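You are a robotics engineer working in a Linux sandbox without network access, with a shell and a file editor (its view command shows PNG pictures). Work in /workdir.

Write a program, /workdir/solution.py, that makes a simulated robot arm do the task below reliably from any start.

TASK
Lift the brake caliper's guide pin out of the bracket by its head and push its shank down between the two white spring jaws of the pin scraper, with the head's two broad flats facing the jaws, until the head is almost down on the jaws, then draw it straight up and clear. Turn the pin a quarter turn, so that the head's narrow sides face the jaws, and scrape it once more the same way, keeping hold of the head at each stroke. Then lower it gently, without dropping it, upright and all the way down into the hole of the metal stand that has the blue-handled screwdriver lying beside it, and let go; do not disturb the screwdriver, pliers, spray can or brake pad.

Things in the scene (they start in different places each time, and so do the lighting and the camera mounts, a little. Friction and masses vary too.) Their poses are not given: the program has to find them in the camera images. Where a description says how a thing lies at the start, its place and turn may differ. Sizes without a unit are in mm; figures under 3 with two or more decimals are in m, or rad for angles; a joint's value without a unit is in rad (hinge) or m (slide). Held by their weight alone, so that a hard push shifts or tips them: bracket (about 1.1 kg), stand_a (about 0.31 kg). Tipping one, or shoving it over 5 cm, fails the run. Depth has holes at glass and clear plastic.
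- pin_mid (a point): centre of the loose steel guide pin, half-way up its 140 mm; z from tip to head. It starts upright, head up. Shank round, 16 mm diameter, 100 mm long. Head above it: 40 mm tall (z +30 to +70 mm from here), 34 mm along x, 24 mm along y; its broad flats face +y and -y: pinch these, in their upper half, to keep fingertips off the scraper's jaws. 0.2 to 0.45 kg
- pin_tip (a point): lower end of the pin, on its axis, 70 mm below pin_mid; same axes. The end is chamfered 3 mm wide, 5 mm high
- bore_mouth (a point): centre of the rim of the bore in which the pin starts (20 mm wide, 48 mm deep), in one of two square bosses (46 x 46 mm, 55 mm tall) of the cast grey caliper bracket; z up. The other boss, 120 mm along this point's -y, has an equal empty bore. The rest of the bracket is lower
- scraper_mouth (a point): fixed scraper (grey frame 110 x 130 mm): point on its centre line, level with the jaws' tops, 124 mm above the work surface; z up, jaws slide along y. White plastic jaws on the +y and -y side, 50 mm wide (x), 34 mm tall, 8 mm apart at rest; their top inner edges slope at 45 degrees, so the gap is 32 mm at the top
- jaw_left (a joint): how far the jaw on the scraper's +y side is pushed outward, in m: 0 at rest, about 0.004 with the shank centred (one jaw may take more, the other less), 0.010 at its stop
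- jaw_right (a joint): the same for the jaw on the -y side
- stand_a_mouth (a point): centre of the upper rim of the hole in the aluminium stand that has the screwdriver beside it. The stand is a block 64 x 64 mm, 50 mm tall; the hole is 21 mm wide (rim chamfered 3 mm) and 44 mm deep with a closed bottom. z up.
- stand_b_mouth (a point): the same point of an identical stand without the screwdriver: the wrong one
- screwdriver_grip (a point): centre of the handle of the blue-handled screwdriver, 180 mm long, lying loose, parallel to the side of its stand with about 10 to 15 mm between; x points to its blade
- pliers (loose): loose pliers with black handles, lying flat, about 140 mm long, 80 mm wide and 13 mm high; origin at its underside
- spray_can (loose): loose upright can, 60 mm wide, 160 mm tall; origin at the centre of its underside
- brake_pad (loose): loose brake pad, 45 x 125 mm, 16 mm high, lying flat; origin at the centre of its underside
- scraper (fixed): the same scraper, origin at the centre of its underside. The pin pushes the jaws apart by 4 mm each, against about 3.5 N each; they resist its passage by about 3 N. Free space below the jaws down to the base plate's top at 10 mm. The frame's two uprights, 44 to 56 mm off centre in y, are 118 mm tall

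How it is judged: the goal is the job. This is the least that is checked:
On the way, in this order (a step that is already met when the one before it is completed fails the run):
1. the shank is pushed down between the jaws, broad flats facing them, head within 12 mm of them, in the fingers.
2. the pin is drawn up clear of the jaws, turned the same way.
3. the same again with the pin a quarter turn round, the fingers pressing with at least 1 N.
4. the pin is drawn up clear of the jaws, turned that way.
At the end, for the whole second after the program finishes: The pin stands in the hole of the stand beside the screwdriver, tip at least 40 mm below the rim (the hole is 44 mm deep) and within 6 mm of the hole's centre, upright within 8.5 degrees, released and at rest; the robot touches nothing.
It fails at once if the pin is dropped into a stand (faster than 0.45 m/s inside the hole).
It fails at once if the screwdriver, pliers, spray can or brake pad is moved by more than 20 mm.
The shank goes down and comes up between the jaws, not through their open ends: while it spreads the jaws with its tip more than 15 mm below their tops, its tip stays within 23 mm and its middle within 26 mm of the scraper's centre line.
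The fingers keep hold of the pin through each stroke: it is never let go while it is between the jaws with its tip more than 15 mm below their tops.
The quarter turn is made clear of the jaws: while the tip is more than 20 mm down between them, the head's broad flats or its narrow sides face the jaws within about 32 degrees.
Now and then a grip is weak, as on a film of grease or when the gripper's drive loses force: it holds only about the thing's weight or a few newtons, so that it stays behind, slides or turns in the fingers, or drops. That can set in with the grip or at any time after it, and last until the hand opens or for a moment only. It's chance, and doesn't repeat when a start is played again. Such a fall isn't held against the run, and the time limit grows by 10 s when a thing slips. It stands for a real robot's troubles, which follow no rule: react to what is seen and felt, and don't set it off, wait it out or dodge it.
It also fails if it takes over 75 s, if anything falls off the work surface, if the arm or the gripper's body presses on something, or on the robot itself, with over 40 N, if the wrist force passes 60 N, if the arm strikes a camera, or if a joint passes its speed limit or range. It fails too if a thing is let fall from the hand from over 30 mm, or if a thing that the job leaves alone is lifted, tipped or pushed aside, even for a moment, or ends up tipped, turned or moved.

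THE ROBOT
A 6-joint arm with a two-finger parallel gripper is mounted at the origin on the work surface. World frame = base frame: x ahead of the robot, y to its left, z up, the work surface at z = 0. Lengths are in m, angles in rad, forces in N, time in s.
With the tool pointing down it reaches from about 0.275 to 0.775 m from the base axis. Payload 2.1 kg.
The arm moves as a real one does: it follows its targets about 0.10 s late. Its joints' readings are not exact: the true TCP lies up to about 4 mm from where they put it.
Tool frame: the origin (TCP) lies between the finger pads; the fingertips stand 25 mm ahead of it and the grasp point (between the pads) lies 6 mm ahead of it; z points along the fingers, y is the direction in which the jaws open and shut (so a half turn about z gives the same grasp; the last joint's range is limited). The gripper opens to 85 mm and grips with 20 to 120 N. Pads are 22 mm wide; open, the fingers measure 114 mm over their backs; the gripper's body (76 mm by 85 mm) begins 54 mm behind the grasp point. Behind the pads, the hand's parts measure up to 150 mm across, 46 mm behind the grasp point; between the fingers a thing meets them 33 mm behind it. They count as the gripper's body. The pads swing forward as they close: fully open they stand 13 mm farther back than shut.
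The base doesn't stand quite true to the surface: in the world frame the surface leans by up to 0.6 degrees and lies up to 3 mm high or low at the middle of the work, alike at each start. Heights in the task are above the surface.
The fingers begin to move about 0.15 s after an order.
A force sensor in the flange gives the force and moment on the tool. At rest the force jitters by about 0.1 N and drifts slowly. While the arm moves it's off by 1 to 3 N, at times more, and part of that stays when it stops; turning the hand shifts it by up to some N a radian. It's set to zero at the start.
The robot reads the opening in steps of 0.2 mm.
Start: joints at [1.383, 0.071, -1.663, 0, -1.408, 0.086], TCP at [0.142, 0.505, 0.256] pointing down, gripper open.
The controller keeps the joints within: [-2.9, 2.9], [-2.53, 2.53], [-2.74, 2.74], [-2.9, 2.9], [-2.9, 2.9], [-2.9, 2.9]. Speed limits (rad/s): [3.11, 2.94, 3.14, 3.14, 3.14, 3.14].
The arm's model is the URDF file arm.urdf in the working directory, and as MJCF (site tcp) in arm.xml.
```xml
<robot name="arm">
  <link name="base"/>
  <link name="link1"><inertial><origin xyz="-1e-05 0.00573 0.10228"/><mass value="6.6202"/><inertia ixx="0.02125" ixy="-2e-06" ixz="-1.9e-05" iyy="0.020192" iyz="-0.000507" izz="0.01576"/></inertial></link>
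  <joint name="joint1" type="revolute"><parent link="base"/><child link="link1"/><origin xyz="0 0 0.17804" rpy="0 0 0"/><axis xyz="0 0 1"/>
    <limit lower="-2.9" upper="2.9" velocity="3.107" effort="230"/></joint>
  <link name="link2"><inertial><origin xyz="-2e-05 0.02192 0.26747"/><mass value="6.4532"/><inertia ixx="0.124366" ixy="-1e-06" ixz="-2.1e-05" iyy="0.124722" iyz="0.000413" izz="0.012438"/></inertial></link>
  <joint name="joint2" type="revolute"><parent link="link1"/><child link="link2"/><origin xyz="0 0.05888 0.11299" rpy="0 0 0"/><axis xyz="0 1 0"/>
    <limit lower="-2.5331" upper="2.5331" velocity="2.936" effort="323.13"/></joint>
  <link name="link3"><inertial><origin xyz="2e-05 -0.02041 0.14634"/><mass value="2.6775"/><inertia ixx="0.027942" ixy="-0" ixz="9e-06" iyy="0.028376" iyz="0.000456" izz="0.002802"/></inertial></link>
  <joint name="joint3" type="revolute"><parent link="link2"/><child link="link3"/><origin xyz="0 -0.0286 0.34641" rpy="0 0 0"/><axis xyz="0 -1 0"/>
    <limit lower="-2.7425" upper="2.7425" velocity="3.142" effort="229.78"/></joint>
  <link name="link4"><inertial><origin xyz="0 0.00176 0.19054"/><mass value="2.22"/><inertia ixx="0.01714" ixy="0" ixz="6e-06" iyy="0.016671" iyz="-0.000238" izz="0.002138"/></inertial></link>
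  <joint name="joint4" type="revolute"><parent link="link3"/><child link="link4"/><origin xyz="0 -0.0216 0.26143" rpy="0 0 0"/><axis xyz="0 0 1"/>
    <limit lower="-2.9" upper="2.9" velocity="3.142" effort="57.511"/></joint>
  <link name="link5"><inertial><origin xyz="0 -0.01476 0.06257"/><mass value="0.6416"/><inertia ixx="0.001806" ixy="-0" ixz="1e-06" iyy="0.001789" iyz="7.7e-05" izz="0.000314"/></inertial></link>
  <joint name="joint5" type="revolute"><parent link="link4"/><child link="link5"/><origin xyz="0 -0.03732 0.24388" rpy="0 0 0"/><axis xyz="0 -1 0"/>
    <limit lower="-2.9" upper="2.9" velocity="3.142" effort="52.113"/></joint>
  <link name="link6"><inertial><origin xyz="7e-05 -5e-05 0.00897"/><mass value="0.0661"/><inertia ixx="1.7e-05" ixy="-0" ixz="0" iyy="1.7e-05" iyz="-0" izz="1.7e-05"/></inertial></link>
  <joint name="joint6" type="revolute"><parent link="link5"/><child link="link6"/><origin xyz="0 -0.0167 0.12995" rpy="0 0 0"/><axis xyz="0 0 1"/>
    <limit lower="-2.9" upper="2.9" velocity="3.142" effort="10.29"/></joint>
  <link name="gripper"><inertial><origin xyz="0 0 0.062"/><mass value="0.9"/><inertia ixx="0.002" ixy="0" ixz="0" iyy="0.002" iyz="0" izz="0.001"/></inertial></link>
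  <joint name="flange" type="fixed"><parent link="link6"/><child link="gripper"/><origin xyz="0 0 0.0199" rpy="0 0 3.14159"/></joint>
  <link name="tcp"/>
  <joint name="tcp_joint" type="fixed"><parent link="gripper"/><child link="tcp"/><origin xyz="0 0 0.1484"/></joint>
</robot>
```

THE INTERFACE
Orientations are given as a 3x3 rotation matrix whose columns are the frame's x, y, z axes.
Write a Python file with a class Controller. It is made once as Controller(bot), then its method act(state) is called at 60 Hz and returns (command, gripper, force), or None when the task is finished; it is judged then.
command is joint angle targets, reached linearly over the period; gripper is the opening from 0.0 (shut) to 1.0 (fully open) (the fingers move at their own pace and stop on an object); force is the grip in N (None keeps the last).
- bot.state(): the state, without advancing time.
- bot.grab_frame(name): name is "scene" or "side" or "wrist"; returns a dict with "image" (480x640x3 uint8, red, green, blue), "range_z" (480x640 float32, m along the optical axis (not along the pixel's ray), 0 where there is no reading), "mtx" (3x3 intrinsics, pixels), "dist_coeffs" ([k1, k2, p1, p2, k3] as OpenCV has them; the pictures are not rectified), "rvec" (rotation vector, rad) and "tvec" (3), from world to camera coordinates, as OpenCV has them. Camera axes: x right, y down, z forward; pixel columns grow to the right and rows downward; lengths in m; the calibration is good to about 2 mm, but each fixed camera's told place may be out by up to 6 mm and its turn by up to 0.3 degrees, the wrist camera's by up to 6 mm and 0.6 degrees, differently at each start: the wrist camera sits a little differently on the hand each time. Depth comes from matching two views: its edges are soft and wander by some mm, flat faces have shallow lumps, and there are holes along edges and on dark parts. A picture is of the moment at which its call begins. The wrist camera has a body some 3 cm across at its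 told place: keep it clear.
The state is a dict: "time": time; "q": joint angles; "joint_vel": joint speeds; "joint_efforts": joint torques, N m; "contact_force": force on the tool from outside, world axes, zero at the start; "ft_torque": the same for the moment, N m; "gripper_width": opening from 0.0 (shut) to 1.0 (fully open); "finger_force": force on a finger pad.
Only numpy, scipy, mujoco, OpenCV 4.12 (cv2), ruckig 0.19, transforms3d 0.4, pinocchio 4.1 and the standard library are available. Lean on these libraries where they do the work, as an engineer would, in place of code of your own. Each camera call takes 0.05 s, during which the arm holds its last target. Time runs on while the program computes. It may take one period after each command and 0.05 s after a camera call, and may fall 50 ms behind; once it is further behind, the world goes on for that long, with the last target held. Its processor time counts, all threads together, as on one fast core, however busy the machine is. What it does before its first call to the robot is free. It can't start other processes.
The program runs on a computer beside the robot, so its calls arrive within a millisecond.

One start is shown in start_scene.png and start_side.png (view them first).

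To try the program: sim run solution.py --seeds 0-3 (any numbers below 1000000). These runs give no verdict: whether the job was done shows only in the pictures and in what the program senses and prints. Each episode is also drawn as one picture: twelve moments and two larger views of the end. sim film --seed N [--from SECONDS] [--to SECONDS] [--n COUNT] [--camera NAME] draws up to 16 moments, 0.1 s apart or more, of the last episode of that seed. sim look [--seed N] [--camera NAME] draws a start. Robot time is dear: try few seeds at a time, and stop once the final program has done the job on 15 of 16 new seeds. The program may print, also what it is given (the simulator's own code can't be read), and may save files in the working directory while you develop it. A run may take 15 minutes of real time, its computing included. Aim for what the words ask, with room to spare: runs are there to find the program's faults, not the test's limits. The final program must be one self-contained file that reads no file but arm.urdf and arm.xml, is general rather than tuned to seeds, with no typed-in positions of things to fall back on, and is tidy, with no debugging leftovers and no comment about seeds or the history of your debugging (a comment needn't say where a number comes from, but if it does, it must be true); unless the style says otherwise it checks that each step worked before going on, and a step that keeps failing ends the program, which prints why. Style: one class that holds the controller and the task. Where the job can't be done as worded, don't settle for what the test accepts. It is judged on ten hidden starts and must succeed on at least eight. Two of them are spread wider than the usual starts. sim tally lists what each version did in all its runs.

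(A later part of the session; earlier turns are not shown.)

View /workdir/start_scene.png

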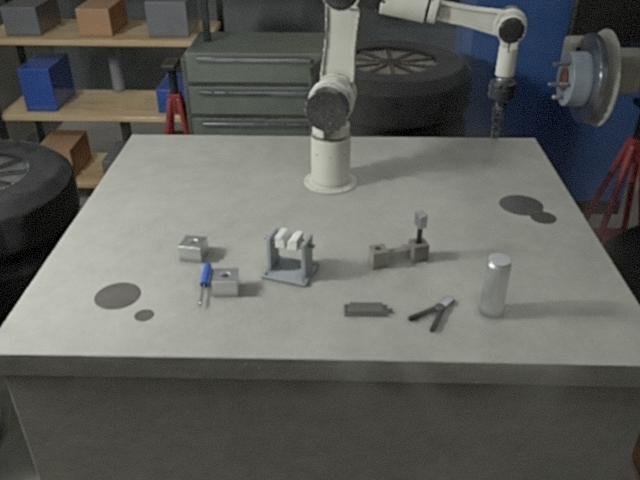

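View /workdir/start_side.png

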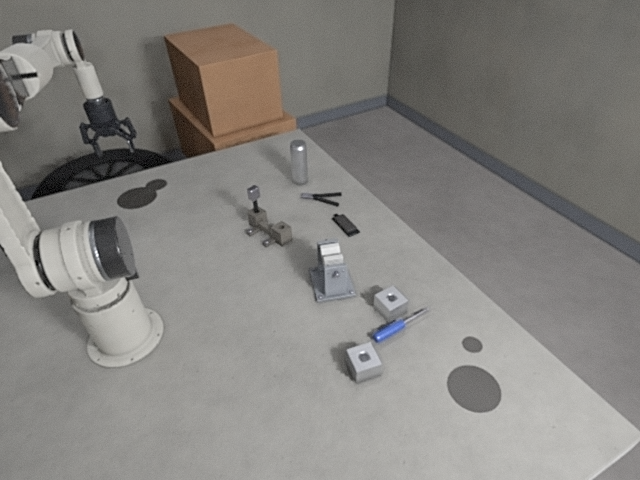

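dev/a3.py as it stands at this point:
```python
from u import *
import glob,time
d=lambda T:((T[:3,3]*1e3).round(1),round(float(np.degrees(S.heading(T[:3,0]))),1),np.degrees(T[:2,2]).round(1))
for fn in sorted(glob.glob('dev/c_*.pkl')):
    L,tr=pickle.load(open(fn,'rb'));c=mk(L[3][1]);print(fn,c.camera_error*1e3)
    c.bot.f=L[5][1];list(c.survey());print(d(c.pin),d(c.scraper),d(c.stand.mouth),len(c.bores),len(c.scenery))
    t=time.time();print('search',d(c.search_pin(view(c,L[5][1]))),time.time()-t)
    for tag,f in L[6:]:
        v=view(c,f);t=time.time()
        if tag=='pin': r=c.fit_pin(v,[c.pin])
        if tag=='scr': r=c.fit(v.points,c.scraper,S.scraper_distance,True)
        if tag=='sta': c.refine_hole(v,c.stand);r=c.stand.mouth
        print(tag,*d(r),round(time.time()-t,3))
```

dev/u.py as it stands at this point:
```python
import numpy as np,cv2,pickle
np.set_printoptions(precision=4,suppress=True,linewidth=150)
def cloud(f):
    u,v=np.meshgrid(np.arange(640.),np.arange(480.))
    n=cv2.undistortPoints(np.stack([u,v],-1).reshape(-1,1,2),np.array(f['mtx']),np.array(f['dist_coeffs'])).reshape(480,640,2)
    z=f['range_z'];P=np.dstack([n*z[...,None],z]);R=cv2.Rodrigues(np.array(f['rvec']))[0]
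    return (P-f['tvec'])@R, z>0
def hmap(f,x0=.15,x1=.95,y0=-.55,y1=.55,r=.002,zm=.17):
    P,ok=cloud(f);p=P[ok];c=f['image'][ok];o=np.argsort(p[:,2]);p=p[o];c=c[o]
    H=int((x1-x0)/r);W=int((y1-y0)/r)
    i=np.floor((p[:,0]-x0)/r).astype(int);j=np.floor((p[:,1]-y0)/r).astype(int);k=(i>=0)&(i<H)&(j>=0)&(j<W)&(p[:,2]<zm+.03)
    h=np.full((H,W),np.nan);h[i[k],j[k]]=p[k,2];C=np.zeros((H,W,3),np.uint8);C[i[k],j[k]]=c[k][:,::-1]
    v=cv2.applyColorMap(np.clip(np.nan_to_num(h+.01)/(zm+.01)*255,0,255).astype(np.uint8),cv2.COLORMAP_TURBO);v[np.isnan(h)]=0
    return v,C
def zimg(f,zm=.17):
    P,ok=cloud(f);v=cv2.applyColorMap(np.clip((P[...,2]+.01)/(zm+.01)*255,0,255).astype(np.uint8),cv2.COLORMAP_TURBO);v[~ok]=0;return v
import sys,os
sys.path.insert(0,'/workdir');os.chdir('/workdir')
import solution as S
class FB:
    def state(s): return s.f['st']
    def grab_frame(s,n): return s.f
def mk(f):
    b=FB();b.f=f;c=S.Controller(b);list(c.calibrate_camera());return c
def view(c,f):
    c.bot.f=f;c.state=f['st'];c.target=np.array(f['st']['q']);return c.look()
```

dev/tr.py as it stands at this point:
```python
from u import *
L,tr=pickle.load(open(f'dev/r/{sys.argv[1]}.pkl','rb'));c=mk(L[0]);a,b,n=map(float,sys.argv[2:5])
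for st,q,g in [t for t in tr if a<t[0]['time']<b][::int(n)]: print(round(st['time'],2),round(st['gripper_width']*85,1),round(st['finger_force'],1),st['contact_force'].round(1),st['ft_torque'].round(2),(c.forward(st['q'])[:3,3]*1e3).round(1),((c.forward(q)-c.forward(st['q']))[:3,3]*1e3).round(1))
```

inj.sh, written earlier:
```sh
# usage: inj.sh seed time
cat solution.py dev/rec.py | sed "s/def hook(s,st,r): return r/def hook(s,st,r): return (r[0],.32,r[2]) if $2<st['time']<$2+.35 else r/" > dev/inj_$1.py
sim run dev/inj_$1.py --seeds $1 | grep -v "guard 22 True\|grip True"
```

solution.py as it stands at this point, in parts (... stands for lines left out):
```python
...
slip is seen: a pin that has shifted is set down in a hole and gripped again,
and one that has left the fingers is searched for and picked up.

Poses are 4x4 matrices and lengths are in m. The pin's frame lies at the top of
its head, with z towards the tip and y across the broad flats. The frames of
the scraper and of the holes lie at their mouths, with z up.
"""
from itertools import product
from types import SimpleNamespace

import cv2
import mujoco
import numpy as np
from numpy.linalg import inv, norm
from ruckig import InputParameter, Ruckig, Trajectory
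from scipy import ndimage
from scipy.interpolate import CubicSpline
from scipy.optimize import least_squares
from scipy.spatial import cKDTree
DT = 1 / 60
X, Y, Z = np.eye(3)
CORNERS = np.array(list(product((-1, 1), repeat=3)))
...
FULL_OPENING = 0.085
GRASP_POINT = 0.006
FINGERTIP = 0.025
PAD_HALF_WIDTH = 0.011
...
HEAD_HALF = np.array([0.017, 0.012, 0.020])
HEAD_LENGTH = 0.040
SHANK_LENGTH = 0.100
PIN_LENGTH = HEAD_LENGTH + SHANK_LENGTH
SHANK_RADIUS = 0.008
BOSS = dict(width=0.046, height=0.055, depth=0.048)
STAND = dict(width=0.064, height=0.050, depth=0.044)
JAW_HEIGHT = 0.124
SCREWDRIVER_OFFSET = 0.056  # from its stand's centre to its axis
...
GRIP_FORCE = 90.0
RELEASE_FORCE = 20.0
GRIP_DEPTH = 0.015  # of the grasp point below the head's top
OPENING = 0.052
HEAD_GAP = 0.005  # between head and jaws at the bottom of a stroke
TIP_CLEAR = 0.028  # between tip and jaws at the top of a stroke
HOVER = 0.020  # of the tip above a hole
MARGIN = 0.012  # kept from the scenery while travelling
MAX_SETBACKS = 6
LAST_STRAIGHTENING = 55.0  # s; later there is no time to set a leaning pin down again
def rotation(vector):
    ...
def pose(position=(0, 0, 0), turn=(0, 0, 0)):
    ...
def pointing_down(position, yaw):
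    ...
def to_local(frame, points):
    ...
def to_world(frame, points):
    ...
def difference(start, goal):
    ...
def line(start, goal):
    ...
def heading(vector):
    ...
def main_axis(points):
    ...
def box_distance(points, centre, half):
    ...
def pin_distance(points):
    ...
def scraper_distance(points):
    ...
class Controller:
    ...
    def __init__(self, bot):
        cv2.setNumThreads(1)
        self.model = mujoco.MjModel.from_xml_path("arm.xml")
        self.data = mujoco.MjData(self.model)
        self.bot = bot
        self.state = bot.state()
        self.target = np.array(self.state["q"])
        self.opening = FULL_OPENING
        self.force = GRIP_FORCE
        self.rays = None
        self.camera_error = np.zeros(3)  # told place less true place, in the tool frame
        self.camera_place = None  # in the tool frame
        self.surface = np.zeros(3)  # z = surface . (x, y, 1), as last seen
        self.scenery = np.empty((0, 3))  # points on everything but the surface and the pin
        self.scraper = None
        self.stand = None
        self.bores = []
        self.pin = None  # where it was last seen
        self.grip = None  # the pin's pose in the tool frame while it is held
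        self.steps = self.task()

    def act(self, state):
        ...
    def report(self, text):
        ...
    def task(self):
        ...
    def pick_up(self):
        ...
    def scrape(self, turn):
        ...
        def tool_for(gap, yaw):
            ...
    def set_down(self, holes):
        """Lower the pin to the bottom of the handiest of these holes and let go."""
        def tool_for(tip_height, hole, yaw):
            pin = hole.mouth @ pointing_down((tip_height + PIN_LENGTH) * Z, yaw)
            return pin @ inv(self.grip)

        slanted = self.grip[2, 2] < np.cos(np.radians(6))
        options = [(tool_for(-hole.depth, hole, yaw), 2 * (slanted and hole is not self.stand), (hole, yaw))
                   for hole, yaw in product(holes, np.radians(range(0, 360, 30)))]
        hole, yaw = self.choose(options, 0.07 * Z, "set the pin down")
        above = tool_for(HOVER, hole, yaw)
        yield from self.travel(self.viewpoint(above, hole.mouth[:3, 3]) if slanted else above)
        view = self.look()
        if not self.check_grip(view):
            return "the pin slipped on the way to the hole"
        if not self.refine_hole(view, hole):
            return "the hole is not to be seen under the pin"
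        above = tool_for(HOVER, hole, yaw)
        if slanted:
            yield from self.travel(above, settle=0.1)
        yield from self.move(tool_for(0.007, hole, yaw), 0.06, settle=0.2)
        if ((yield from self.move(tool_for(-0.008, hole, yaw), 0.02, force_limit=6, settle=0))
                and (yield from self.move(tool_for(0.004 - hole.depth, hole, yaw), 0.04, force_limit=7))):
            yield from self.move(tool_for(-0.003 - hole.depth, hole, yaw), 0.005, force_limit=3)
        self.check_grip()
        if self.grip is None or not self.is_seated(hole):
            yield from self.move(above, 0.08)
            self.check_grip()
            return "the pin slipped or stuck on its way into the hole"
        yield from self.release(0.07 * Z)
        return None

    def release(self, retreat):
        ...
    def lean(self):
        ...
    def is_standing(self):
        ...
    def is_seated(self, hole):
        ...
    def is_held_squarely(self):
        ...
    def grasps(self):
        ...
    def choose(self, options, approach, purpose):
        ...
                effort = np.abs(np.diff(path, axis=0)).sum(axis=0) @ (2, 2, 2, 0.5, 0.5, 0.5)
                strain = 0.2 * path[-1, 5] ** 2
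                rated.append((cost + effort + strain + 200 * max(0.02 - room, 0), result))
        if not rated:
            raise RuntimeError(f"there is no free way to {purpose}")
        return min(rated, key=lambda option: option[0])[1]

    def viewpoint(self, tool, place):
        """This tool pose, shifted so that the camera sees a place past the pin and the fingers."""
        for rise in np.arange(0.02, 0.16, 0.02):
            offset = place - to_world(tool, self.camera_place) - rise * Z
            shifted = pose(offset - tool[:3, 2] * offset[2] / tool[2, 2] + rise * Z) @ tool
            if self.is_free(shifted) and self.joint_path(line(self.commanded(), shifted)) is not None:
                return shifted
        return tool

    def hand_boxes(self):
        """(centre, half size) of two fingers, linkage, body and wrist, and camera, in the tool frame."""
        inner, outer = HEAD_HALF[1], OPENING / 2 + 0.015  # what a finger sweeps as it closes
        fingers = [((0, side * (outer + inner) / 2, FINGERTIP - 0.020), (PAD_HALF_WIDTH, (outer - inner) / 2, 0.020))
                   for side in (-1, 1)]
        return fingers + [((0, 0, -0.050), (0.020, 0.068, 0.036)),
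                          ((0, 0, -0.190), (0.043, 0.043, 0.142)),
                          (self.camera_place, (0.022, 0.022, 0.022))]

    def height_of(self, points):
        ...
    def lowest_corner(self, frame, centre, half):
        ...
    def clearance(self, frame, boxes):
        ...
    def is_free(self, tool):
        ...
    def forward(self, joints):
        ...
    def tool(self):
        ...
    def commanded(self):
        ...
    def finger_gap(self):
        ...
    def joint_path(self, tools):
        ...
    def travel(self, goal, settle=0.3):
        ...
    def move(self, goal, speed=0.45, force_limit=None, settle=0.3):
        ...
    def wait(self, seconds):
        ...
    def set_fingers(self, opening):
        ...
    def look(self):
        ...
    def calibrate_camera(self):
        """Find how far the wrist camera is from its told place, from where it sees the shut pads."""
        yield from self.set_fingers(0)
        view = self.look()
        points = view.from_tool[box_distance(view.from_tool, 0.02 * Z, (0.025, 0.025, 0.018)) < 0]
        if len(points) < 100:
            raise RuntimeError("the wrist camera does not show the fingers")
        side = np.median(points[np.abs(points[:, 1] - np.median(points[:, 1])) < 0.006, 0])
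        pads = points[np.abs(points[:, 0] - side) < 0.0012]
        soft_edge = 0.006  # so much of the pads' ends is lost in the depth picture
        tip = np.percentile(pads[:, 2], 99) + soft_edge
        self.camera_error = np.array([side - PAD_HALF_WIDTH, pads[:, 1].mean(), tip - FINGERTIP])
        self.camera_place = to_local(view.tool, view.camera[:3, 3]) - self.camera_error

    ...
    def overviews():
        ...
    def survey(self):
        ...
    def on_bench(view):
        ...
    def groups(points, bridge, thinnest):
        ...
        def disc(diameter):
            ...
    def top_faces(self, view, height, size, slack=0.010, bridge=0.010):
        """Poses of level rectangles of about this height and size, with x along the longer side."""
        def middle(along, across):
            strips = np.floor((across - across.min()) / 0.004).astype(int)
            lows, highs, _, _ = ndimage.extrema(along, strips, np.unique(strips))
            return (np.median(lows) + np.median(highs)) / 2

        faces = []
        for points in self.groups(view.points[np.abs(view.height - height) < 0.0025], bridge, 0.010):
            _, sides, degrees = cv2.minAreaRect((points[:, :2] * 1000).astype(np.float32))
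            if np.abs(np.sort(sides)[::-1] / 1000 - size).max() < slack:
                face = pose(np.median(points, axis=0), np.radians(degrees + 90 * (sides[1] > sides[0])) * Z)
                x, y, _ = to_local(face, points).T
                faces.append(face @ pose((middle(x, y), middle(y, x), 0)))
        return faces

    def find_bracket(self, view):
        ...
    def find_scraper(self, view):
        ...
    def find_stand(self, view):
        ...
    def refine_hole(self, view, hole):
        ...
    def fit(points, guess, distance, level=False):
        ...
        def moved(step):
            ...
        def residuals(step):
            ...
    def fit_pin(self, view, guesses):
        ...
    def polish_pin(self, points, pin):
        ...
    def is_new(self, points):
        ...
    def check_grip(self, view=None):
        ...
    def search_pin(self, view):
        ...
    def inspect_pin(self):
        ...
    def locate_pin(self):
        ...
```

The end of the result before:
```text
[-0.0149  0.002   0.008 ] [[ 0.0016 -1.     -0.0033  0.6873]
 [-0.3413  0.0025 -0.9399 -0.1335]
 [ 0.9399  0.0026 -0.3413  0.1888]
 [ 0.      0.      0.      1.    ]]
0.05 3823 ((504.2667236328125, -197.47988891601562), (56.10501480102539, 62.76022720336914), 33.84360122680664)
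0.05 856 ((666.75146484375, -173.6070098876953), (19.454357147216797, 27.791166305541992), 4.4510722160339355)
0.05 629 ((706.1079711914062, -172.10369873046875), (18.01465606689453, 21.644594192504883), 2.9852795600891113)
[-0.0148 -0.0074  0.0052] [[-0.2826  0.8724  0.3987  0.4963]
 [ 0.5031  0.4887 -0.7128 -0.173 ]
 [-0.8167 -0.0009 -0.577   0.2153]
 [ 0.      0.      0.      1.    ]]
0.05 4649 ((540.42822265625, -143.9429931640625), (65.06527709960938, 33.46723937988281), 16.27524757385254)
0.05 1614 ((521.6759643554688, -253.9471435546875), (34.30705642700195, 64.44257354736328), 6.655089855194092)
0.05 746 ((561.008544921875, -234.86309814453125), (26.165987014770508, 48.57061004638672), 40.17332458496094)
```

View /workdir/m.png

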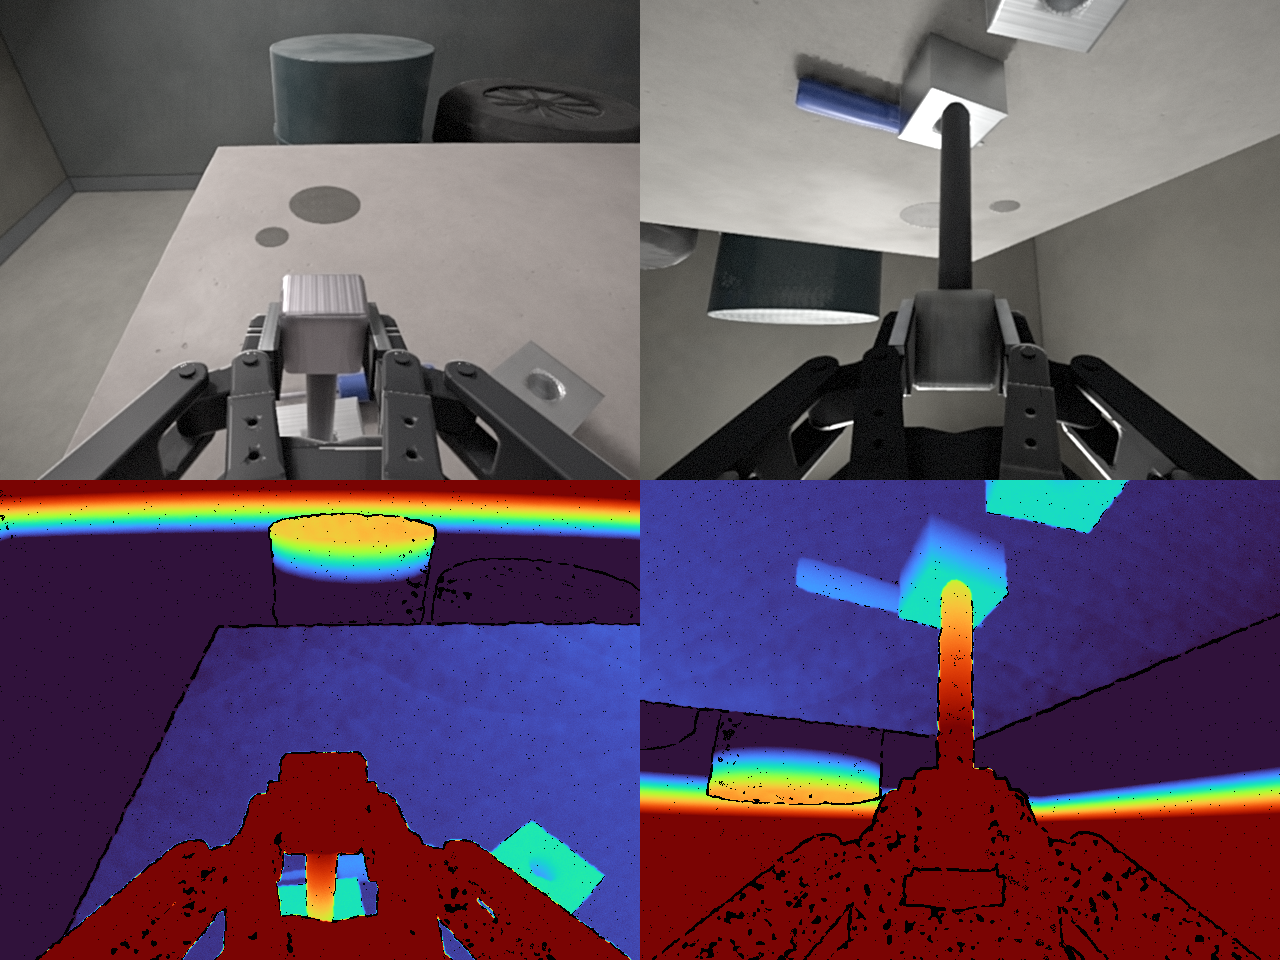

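```bash
cd /workdir; python3 - <<'E'
s=open('solution.py').read()
def rep(a,b):
    global s
    assert s.count(a)==1,a
    s=s.replace(a,b)
a=s.index("    def viewpoint(");b=s.index("    def hand_boxes")
s=s[:a]+'''    def viewpoints(self, tool, hole):
        """Shifts of this tool pose, nearest first, from which nothing hides the top of the hole's block."""
        targets = to_world(hole.mouth, 0.6 * hole.width * np.array(list(product((-1, 0, 1), (-1, 0, 1), (0,)))))
        steps = np.linspace(-0.28, 0.28, 15)
        for shift in sorted(product(steps, steps, (0.02, 0.08)), key=norm):
            shifted = pose(shift) @ tool
            x, y, z = to_local(shifted @ self.camera, targets).T
            if np.any(np.abs(x) > self.rays[-30, -30, 0] * z) or np.any(np.abs(y) > self.rays[-30, -30, 1] * z):
                continue
            sight = np.linspace(self.camera[:3, 3], to_local(shifted, targets), 30)[:-4].reshape(-1, 3)
            hidden = (pin_distance(to_local(self.grip, sight)).min() < 0.012
                      or min(box_distance(sight, *box).min() for box in self.hand_boxes()[:-1]) < 0.005
                      or not self.is_new(to_world(shifted, sight)).all())
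            if not hidden and self.is_free(shifted) and self.joint_path(line(self.commanded(), shifted)) is not None:
                yield shifted

'''+s[b:]
a=s.index("        yield from self.travel(self.viewpoint(");b=s.index("        yield from self.move(tool_for(0.007")
s=s[:a]+'''        for viewpoint in islice(chain([] if slanted else [above], self.viewpoints(above, hole)), 4):
            yield from self.travel(viewpoint)
            view = self.look()
            if not self.check_grip(view):
                return "the pin slipped on the way to the hole"
            if self.refine_hole(view, hole):
                break
        else:
            return "the hole is not to be seen"
        above = tool_for(HOVER, hole, yaw)
        yield from self.travel(above, settle=0)
'''+s[b:]
rep("import product","import chain, islice, product")
rep("self.camera_place = None  # in the tool frame","self.camera = None  # its true pose in the tool frame")
rep("(self.camera_place, (0.022","(self.camera[:3, 3], (0.022")
rep("self.camera_place = to_local(view.tool, view.camera[:3, 3]) - self.camera_error","self.camera = pose(-self.camera_error) @ inv(view.tool) @ view.camera")
rep('''        def middle(along, across):
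''','''        def middle(along, across, camera, length):
''')
rep('''            return (np.median(lows) + np.median(highs)) / 2
''','''            low, high = np.median(lows), np.median(highs)
            missing = length - (high - low)  # it is the edge facing away from the camera that gets cut
            return (low + high) / 2 - np.clip(camera / length, -1, 1) * missing / 2
''')
rep('''                faces.append(face @ pose((middle(x, y), middle(y, x), 0)))
''','''                camera = to_local(face, view.camera[:3, 3])
                length, width = np.broadcast_to(size, 2)
                faces.append(face @ pose((middle(x, y, camera[0], length), middle(y, x, camera[1], width), 0)))
''')
open('solution.py','w').write(s)
E
python3 dev/a3.py | grep -E "^sta|^\("; (bash dev/inj.sh 6 17.1;  bash dev/inj.sh 7 9.6; bash dev/inj.sh 8 24.3; bash dev/inj.sh 2 14.9) | grep -v "drawn\|1 run"
```

```text
(array([492. , 378.6, 146.4]), 169.4, array([0., 0.])) (array([647.2,  50.6, 122.1]), 1.3, array([0., 0.])) (array([ 545. , -312.6,   48.2]), 0.0, array([0., 0.])) 2 3138
sta [ 540.2 -314.    48.4] 0.0 [ 0.5 -0.1] 0.003
sta [ 540.4 -313.9   48.5] 0.0 [ 0.5 -0.1] 0.003
sta [ 539.4 -314.9   48.5] -0.0 [0.7 0.2] 0.004
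(array([530.5, 267.6, 144.1]), 132.3, array([0., 0.])) (array([693.7,   6.1, 120.9]), 179.2, array([0., 0.])) (array([ 433.1, -224.4,   49.3]), 0.0, array([0., 0.])) 2 3046
sta [ 428.2 -223.8   48.6] 0.0 [ 0.5 -0. ] 0.003
sta [ 428.2 -223.2   48.8] 0.0 [ 0.5 -0. ] 0.003
sta [ 428.7 -223.5   48.8] -0.0 [0.5 0.2] 0.004
(array([530. , 243.5, 145. ]), 176.6, array([0., 0.])) (array([687.9,  17.2, 121.4]), -176.9, array([0., 0.])) (array([ 435.9, -241.5,   49.4]), 0.0, array([0., 0.])) 2 3205
sta [ 433.9 -240.4   48.9] 0.0 [ 0.5 -0. ] 0.002
sta [ 433.4 -240.5   49.1] 0.0 [ 0.5 -0. ] 0.002
sta [ 433.3 -241.3   49.1] -0.0 [0.6 0.2] 0.004
(array([537.1, 258.3, 143.5]), 133.8, array([0., 0.])) (array([483.7, -73.2, 122.7]), -15.9, array([0., 0.])) (array([ 582.6, -324.1,   49.4]), 0.0, array([0., 0.])) 2 3074
sta [ 580.7 -322.7   47.5] -0.0 [0.3 0.4] 0.002
sta [ 580.6 -322.1   47.8] -0.0 [0.3 0.4] 0.003
sta [ 580.5 -321.1   47.9] -0.0 [0.1 0. ] 0.004
(array([539.9, 256.1, 146.7]), 161.9, array([0., 0.])) (array([646.1, -29.4, 121.8]), -22.1, array([0., 0.])) (array([ 549.8, -147.5,   48.1]), 0.0, array([0., 0.])) 2 3013
sta [ 545.  -149.7   48. ] 0.0 [ 0.4 -0.4] 0.003
sta [ 544.9 -150.2   48.1] 0.0 [ 0.4 -0.4] 0.004
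sta [ 544.1 -151.    48. ] -0.0 [0.9 0.2] 0.003
seed 6: stopped at 68.32 s: the program stopped with an error, or used up its computing time (68.32 s, 1.83 s of it while the program computed)
  peaks (forces smoothed over 0.04 s; joint_speed as a share of its limit): {'wrist_N': 5.86, 'joint_speed': 0.56}
  printed:
    Traceback (most recent call last):
      File "/workdir/dev/inj_6.py", line 819, in act
        n=f"dev/r/{os.urandom(3).hex()}.pkl";print('log',n);pickle.dump((s.bot.log,s.tr),open(n,'wb'));return None
                                                            ~~~~~~~~~~~^^^^^^^^^^^^^^^^^^^^^^^^^^^^^^^
    OSError: [Errno 27] File too large
      4.9 s:   pin True [524.6 279.3 145.9] tilt 0.5 tip-stand [-163.   433.   -42.5]
     16.0 s: stroke made, down to 4.5 mm above the jaws
     17.8 s:   grip none
     17.8 s: the pin slipped on the way to the scraper
     22.7 s:   pin True [670.3  57.2   9.9] tilt 93.1 tip-stand [-155.1  192.1  -31. ]
     28.1 s: the pin is askew or low in the fingers: setting it down to grip it anew
     35.6 s:   guard 3 False dF [-0.3  0.5  4.4] max 4.6 left 3.4
     38.4 s:   pin True [ 689.1 -153.4  143.6] tilt 0.8 tip-stand [  0.4   0.2 -43.4]
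     42.7 s:   grip False top/tip [ -0.9  -0.1   6.7  -0.5  -0.4 146.7] w 23.6 F 9
     47.2 s: the pin slipped as it was lifted
     48.0 s:   pin True [ 688.4 -153.6  143.7] tilt 0.4 tip-stand [  1.4   1.1 -43.4]
     59.4 s: stroke made, down to 4.5 mm above the jaws
     65.5 s:   guard 3 False dF [-0.9  0.1  4.6] max 4.7 left 3.0
     68.3 s:   pin True [ 688.3 -154.6  143.7] tilt 0.1 tip-stand [  1.7   0.3 -44. ]
     68.3 s: done: the pin is in its stand, 0.1 degrees from upright
    log dev/r/9674f7.pkl
seed 7: ran (59.58 s, 1.76 s of it while the program computed)
  peaks (forces smoothed over 0.04 s; joint_speed as a share of its limit): {'wrist_N': 7.32, 'joint_speed': 0.56}
  printed:
      5.0 s:   pin True [434.6 372.1 146.7] tilt 0.7 tip-stand [-110.7  630.9  -43.8]
     10.7 s:   grip none
     10.7 s: the pin slipped on the way to the scraper
     13.5 s:   pin True [367.7 149.7  13.9] tilt 87.0 tip-stand [-81.7 511.2 -44. ]
     18.9 s: the pin is askew or low in the fingers: setting it down to grip it anew
     26.4 s:   guard 3 False dF [-1.3  0.3  4.9] max 5.2 left 3.6
     31.0 s:   pin True [ 538.6 -254.2  145.2] tilt 1.0 tip-stand [  0.4  -2.3 -42.6]
     42.3 s: stroke made, down to 4.6 mm above the jaws
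     49.4 s: stroke made, down to 4.6 mm above the jaws
     55.3 s:   guard 3 False dF [-0.3  0.4  4.7] max 5.0 left 3.2
     58.1 s:   pin True [ 540.6 -256.9  145.1] tilt 0.6 tip-stand [  0.9  -0.5 -43.8]
     58.1 s: done: the pin is in its stand, 0.6 degrees from upright
    log dev/r/df4d90.pkl
seed 8: ran (40.81 s, 0.88 s of it while the program computed)
  peaks (forces smoothed over 0.04 s; joint_speed as a share of its limit): {'wrist_N': 6.49, 'joint_speed': 0.56}
  printed:
      4.8 s:   pin True [545.1 220.5 145.1] tilt 1.6 tip-stand [176.3 477.9 -47.7]
     16.0 s: stroke made, down to 4.5 mm above the jaws
     23.1 s: stroke made, down to 4.5 mm above the jaws
     25.0 s:   grip none
     25.0 s: the pin slipped on the way to the hole
     27.3 s:   pin True [ 371.1 -276.4  144.7] tilt 8.2 tip-stand [ -0.1   3.2 -46.8]
     27.3 s: the pin leans in its stand: setting it down again
     36.6 s:   guard 3 False dF [-0.8  0.6  7.1] max 7.3 left 2.8
     39.3 s:   pin True [ 369.3 -261.9  145.9] tilt 0.7 tip-stand [  0.8  -1.3 -44. ]
     39.3 s: done: the pin is in its stand, 0.7 degrees from upright
    log dev/r/508368.pkl
seed 2: ran (20.79 s, 0.81 s of it while the program computed)
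  peaks (forces smoothed over 0.04 s; joint_speed as a share of its limit): {'wrist_N': 6.2, 'joint_speed': 0.5}
  printed:
      4.9 s:   pin True [536.7 258.8 145.2] tilt 0.8 tip-stand [-49.  583.1 -44. ]
     16.1 s:   grip none
     16.1 s: the pin slipped out of the fingers during the stroke
     19.3 s:   pin True [541.2 263.3  52.5] tilt 2.3 tip-stand [ -37.2  590.  -136.7]
     19.3 s: giving up: there is no free way to grip the pin's head
    log dev/r/ca45e7.pkl
```

```bash
cd /workdir; cat > dev/a7.py <<'E'
from u import *
L,tr=pickle.load(open(f'dev/r/{sys.argv[1]}.pkl','rb'));c=mk(L[0]);c.bot.f=L[1];list(c.survey());ims=[]
of=c.fit_pin
def fp(v,g):
    for x in g: 
        r=of(v,[x]);print('  guess',x[:3,3],x[:3,2],None if r is None else (r[:3,3],r[:3,2]))
    return of(v,g)
c.fit_pin=fp
for f in L[-3:]:
    v=view(c,f);print(f['st']['time'],c.search_pin(v));ims.append(np.vstack([f['image'][...,::-1],zimg(f)]))
cv2.imwrite('m.png',np.hstack(ims))
E
python3 dev/a7.py ca45e7; python3 dev/tr.py ce3131 8.9 11 3
```

View /workdir/m.png

```text
  guess [ 0.4884 -0.0722  0.1481] [ 0. -0. -1.] None
  guess [ 0.4884 -0.0722  0.1481] [ 0. -0. -1.] None
  guess [ 0.4884 -0.0722  0.1481] [ 0. -0. -1.] None
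  guess [ 0.4884 -0.0722  0.1481] [ 0.  0. -1.] None
  guess [ 0.5095 -0.0903 -0.0073] [-0.1268  0.1341  0.9828] None
  guess [ 0.5095 -0.0903 -0.0073] [-0.1268  0.1341  0.9828] None
  guess [ 0.4902 -0.0699  0.1424] [ 0.1268 -0.1341 -0.9828] None
  guess [ 0.4902 -0.0699  0.1424] [ 0.1268 -0.1341 -0.9828] None
  guess [ 0.5637  0.2476 -0.0002] [-0.518   0.4006  0.7558] None
  guess [ 0.5637  0.2476 -0.0002] [-0.518   0.4006  0.7558] (array([0.5441, 0.2509, 0.0039]), array([0.1346, 0.3707, 0.9189]))
  guess [0.5351 0.2697 0.0415] [ 0.518  -0.4006 -0.7558] None
  guess [0.5351 0.2697 0.0415] [ 0.518  -0.4006 -0.7558] (array([0.5425, 0.248 , 0.0435]), array([ 0.1382,  0.329 , -0.9341]))
  guess [ 0.5109  0.1355 -0.0066] [0.0819 0.0725 0.994 ] None
  guess [ 0.5109  0.1355 -0.0066] [0.0819 0.0725 0.994 ] None
  guess [0.5144 0.1386 0.0361] [-0.0819 -0.0725 -0.994 ] None
  guess [0.5144 0.1386 0.0361] [-0.0819 -0.0725 -0.994 ] None
16.0583 [[ 0.3447  0.9285  0.1382  0.5425]
 [ 0.8683 -0.3713  0.329   0.248 ]
 [ 0.3568  0.0066 -0.9341  0.0435]
 [ 0.      0.      0.      1.    ]]
  guess [ 0.4881 -0.0722  0.148 ] [ 0. -0. -1.] None
  guess [ 0.4881 -0.0722  0.148 ] [ 0. -0. -1.] None
  guess [ 0.4881 -0.0722  0.148 ] [ 0. -0. -1.] None
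  guess [ 0.4881 -0.0722  0.148 ] [ 0.  0. -1.] None
  guess [ 0.5104 -0.0906 -0.0066] [-0.1353  0.1209  0.9834] None
  guess [ 0.5104 -0.0906 -0.0066] [-0.1353  0.1209  0.9834] None
  guess [ 0.4898 -0.0723  0.1427] [ 0.1353 -0.1209 -0.9834] None
  guess [ 0.4898 -0.0723  0.1427] [ 0.1353 -0.1209 -0.9834] None
  guess [ 0.5688  0.2616 -0.0023] [-0.5633  0.154   0.8117] None
  guess [ 0.5688  0.2616 -0.0023] [-0.5633  0.154   0.8117] (array([0.544 , 0.2486, 0.006 ]), array([0.1226, 0.4197, 0.8994]))
  guess [0.5367 0.2704 0.0439] [ 0.5633 -0.154  -0.8117] None
  guess [0.5367 0.2704 0.0439] [ 0.5633 -0.154  -0.8117] (array([0.5444, 0.2523, 0.0466]), array([ 0.1193,  0.2645, -0.957 ]))
  guess [ 0.5146  0.1431 -0.0058] [0.0054 0.017  0.9998] None
  guess [ 0.5146  0.1431 -0.0058] [0.0054 0.017  0.9998] None
  guess [0.5148 0.1438 0.0352] [-0.0054 -0.017  -0.9998] None
  guess [0.5148 0.1438 0.0352] [-0.0054 -0.017  -0.9998] None
17.225 [[ 0.3639  0.9238  0.1193  0.5444]
 [ 0.8851 -0.3828  0.2645  0.2523]
 [ 0.29    0.0093 -0.957   0.0466]
 [ 0.      0.      0.      1.    ]]
  guess [ 0.5354  0.2616 -0.0074] [0.1592 0.3047 0.939 ] None
  guess [ 0.5354  0.2616 -0.0074] [0.1592 0.3047 0.939 ] None
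  guess [0.5443 0.2786 0.045 ] [-0.1592 -0.3047 -0.939 ] (array([0.5426, 0.2627, 0.0525]), array([ 0.0195,  0.0295, -0.9994]))
  guess [0.5443 0.2786 0.045 ] [-0.1592 -0.3047 -0.939 ] None
  guess [0.5254 0.1584 0.0068] [-0.7901  0.3328  0.5147] None
  guess [0.5254 0.1584 0.0068] [-0.7901  0.3328  0.5147] None
  guess [0.4792 0.1779 0.0369] [ 0.7901 -0.3328 -0.5147] (array([0.4861, 0.1592, 0.0491]), array([ 0.5456, -0.0865, -0.8336]))
  guess [0.4792 0.1779 0.0369] [ 0.7901 -0.3328 -0.5147] None
19.3167 [[ 0.3747  0.9269  0.0195  0.5426]
 [ 0.9265 -0.3751  0.0295  0.2627]
 [ 0.0347  0.007  -0.9994  0.0525]
 [ 0.      0.      0.      1.    ]]
9.03 23.0 88.0 [ 4.1  6.9 -3.6] [ 0.2  -0.11 -0.09] [532.8 264.8 204.1] [-0.1 -0.1 -0. ]
9.08 23.0 88.0 [ 4.   7.1 -3.7] [ 0.2  -0.13 -0.09] [532.8 264.8 204.1] [-0.1 -0.   0.8]
9.13 23.0 88.0 [ 4.3  7.1 -3.4] [ 0.22 -0.14 -0.09] [532.7 264.8 204.1] [0.1 0.  3.7]
9.18 23.0 88.0 [ 3.5  7.5 -4.2] [ 0.21 -0.12 -0.1 ] [532.3 264.5 204.4] [0.5 0.3 8.5]
9.23 23.0 88.0 [ 4.3  7.  -4.9] [ 0.2  -0.12 -0.09] [531.9 264.3 206.1] [ 0.9  0.5 13.1]
9.28 23.0 88.0 [ 4.2  6.8 -5.7] [ 0.19 -0.1  -0.09] [531.8 264.3 210.4] [ 0.9  0.5 15.1]
9.33 23.0 88.0 [ 4.2  7.7 -3.8] [ 0.22 -0.11 -0.1 ] [532.1 264.4 216.6] [ 0.6  0.3 13.9]
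9.38 23.0 88.0 [ 3.9  7.6 -3.2] [ 0.22 -0.13 -0.09] [532.6 264.7 223.5] [0.1 0.  9.6]
9.43 23.0 88.0 [ 3.6  7.9 -2.8] [ 0.21 -0.13 -0.09] [533.1 265.  229.6] [-0.4 -0.2  4.4]
9.48 23.0 88.0 [ 4.4  7.6 -2.1] [ 0.22 -0.14 -0.09] [533.4 265.1 233.4] [-0.7 -0.4  0.6]
9.53 23.0 88.4 [ 4.   7.4 -2.6] [ 0.22 -0.12 -0.1 ] [533.4 265.1 234.9] [-0.4 -0.7 -0.8]
9.58 23.4 47.8 [ 3.8  7.2 -3.3] [ 0.21 -0.08 -0.09] [533.1 264.9 234.9] [ 0.9 -2.2 -0.6]
9.63 23.6 25.2 [ 4.1  7.9 -2.1] [ 0.25 -0.11 -0.08] [533.2 264.4 234.9] [ 3.3 -5.5 -0.1]
9.68 22.8 94.0 [ 3.3  8.3 -3.3] [ 0.31 -0.07 -0.09] [533.8 262.9 234.8] [  6.6 -10.2   0.9]
9.73 22.8 94.0 [ 2.7  8.4 -4. ] [ 0.34 -0.02 -0.09] [535.7 259.6 235.1] [ 10.1 -15.6   1.8]
9.78 22.8 94.0 [ 3.   8.3 -3.4] [ 0.35 -0.03 -0.09] [539.2 254.2 235.9] [ 13.6 -21.2   2.5]
9.83 22.8 94.0 [ 3.1  8.7 -4.2] [ 0.36 -0.02 -0.09] [544.3 246.3 237.1] [ 17.  -26.8   3.2]
9.88 22.8 94.0 [ 1.2  8.3 -3. ] [ 0.37 -0.01 -0.09] [551.  235.9 238.7] [ 20.2 -32.    3.8]
9.93 22.8 94.1 [ 2.8  7.2 -3.6] [ 0.34 -0.   -0.09] [559.2 223.  240.6] [ 22.6 -36.1   4.1]
9.98 22.8 94.2 [ 1.9  6.6 -2.8] [ 0.31 -0.04 -0.09] [568.8 207.9 242.9] [ 24.  -38.3   4.3]
10.03 22.8 94.2 [ 1.4  7.  -4.4] [ 0.27 -0.06 -0.09] [579.4 191.2 245.3] [ 24.3 -39.    4.3]
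10.08 22.8 94.2 [ 1.   7.4 -4.2] [ 0.23 -0.07 -0.08] [590.4 173.7 247.7] [ 24.2 -38.8   4.3]
10.13 22.8 94.2 [ 2.3  7.5 -3.5] [ 0.22 -0.07 -0.08] [601.5 156.  250.1] [ 24.1 -38.4   4.3]
10.18 22.8 94.3 [ 1.4  7.8 -3.2] [ 0.21 -0.06 -0.08] [612.5 138.3 252.4] [ 24.  -38.1   4.4]
10.23 22.8 94.3 [ 1.9  8.8 -3.7] [ 0.2  -0.05 -0.06] [623.4 120.8 254.7] [ 24.  -37.9   4.4]
10.28 22.8 94.3 [ 1.6  6.5 -4.1] [ 0.2  -0.03 -0.06] [634.4 103.3 257.1] [ 23.7 -37.3   4.4]
10.33 22.8 94.3 [ 0.8  6.3 -4.5] [ 0.19 -0.04 -0.07] [645.2  86.  259.5] [ 22.5 -35.4   4.1]
10.38 22.8 94.3 [ 1.8  6.7 -4.5] [ 0.15 -0.08 -0.07] [655.8  69.1 261.7] [ 20.1 -31.6   3.7]
10.43 22.8 94.3 [ 1.1  6.4 -3.5] [ 0.1  -0.1  -0.06] [665.7  53.3 263.6] [ 17.1 -26.5   3.3]
10.48 22.8 94.3 [ 1.   5.  -4.5] [ 0.05 -0.1  -0.05] [674.3  39.3 265. ] [ 13.7 -20.8   3.1]
10.53 22.8 94.3 [ 1.2  4.4 -4.4] [ 0.06 -0.11 -0.05] [681.3  27.7 265.9] [ 10.4 -15.1   2.9]
10.58 22.8 94.3 [ 1.5  4.3 -4.5] [ 0.04 -0.09 -0.06] [686.8  18.6 266.6] [ 7.1 -9.5  2.7]
10.63 22.8 94.3 [ 0.7  4.  -4.3] [ 0.03 -0.11 -0.05] [690.8  12.1 267.1] [ 4.  -4.4  2.4]
10.68 22.8 94.3 [ 0.7  4.7 -3.2] [ 0.07 -0.08 -0.05] [693.3   8.1 267.4] [ 1.7 -0.7  2.1]
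10.73 22.8 94.3 [ 0.9  4.6 -4.1] [ 0.09 -0.06 -0.05] [694.5   6.3 267.7] [0.5 1.1 1.9]
10.78 22.8 94.3 [ 0.2  5.8 -4. ] [ 0.2  -0.01 -0.05] [694.7   6.1 268.1] [0.3 1.2 1.5]
10.83 22.8 94.3 [ 0.6  5.6 -3.9] [ 0.18  0.   -0.05] [694.6   6.5 268.5] [0.3 0.9 1.1]
10.88 22.8 94.3 [ 0.1  6.  -3.6] [ 0.2  -0.01 -0.06] [694.6   7.  268.9] [0.4 0.4 0.7]
10.93 22.8 94.3 [ 0.5  6.4 -3.8] [ 0.21 -0.01 -0.05] [694.6   7.4 269.3] [ 0.3 -0.   0.3]
10.98 22.8 94.3 [ 0.7  6.2 -3.7] [ 0.2  -0.01 -0.05] [694.7   7.6 269.6] [ 0.3 -0.3 -0. ]
```

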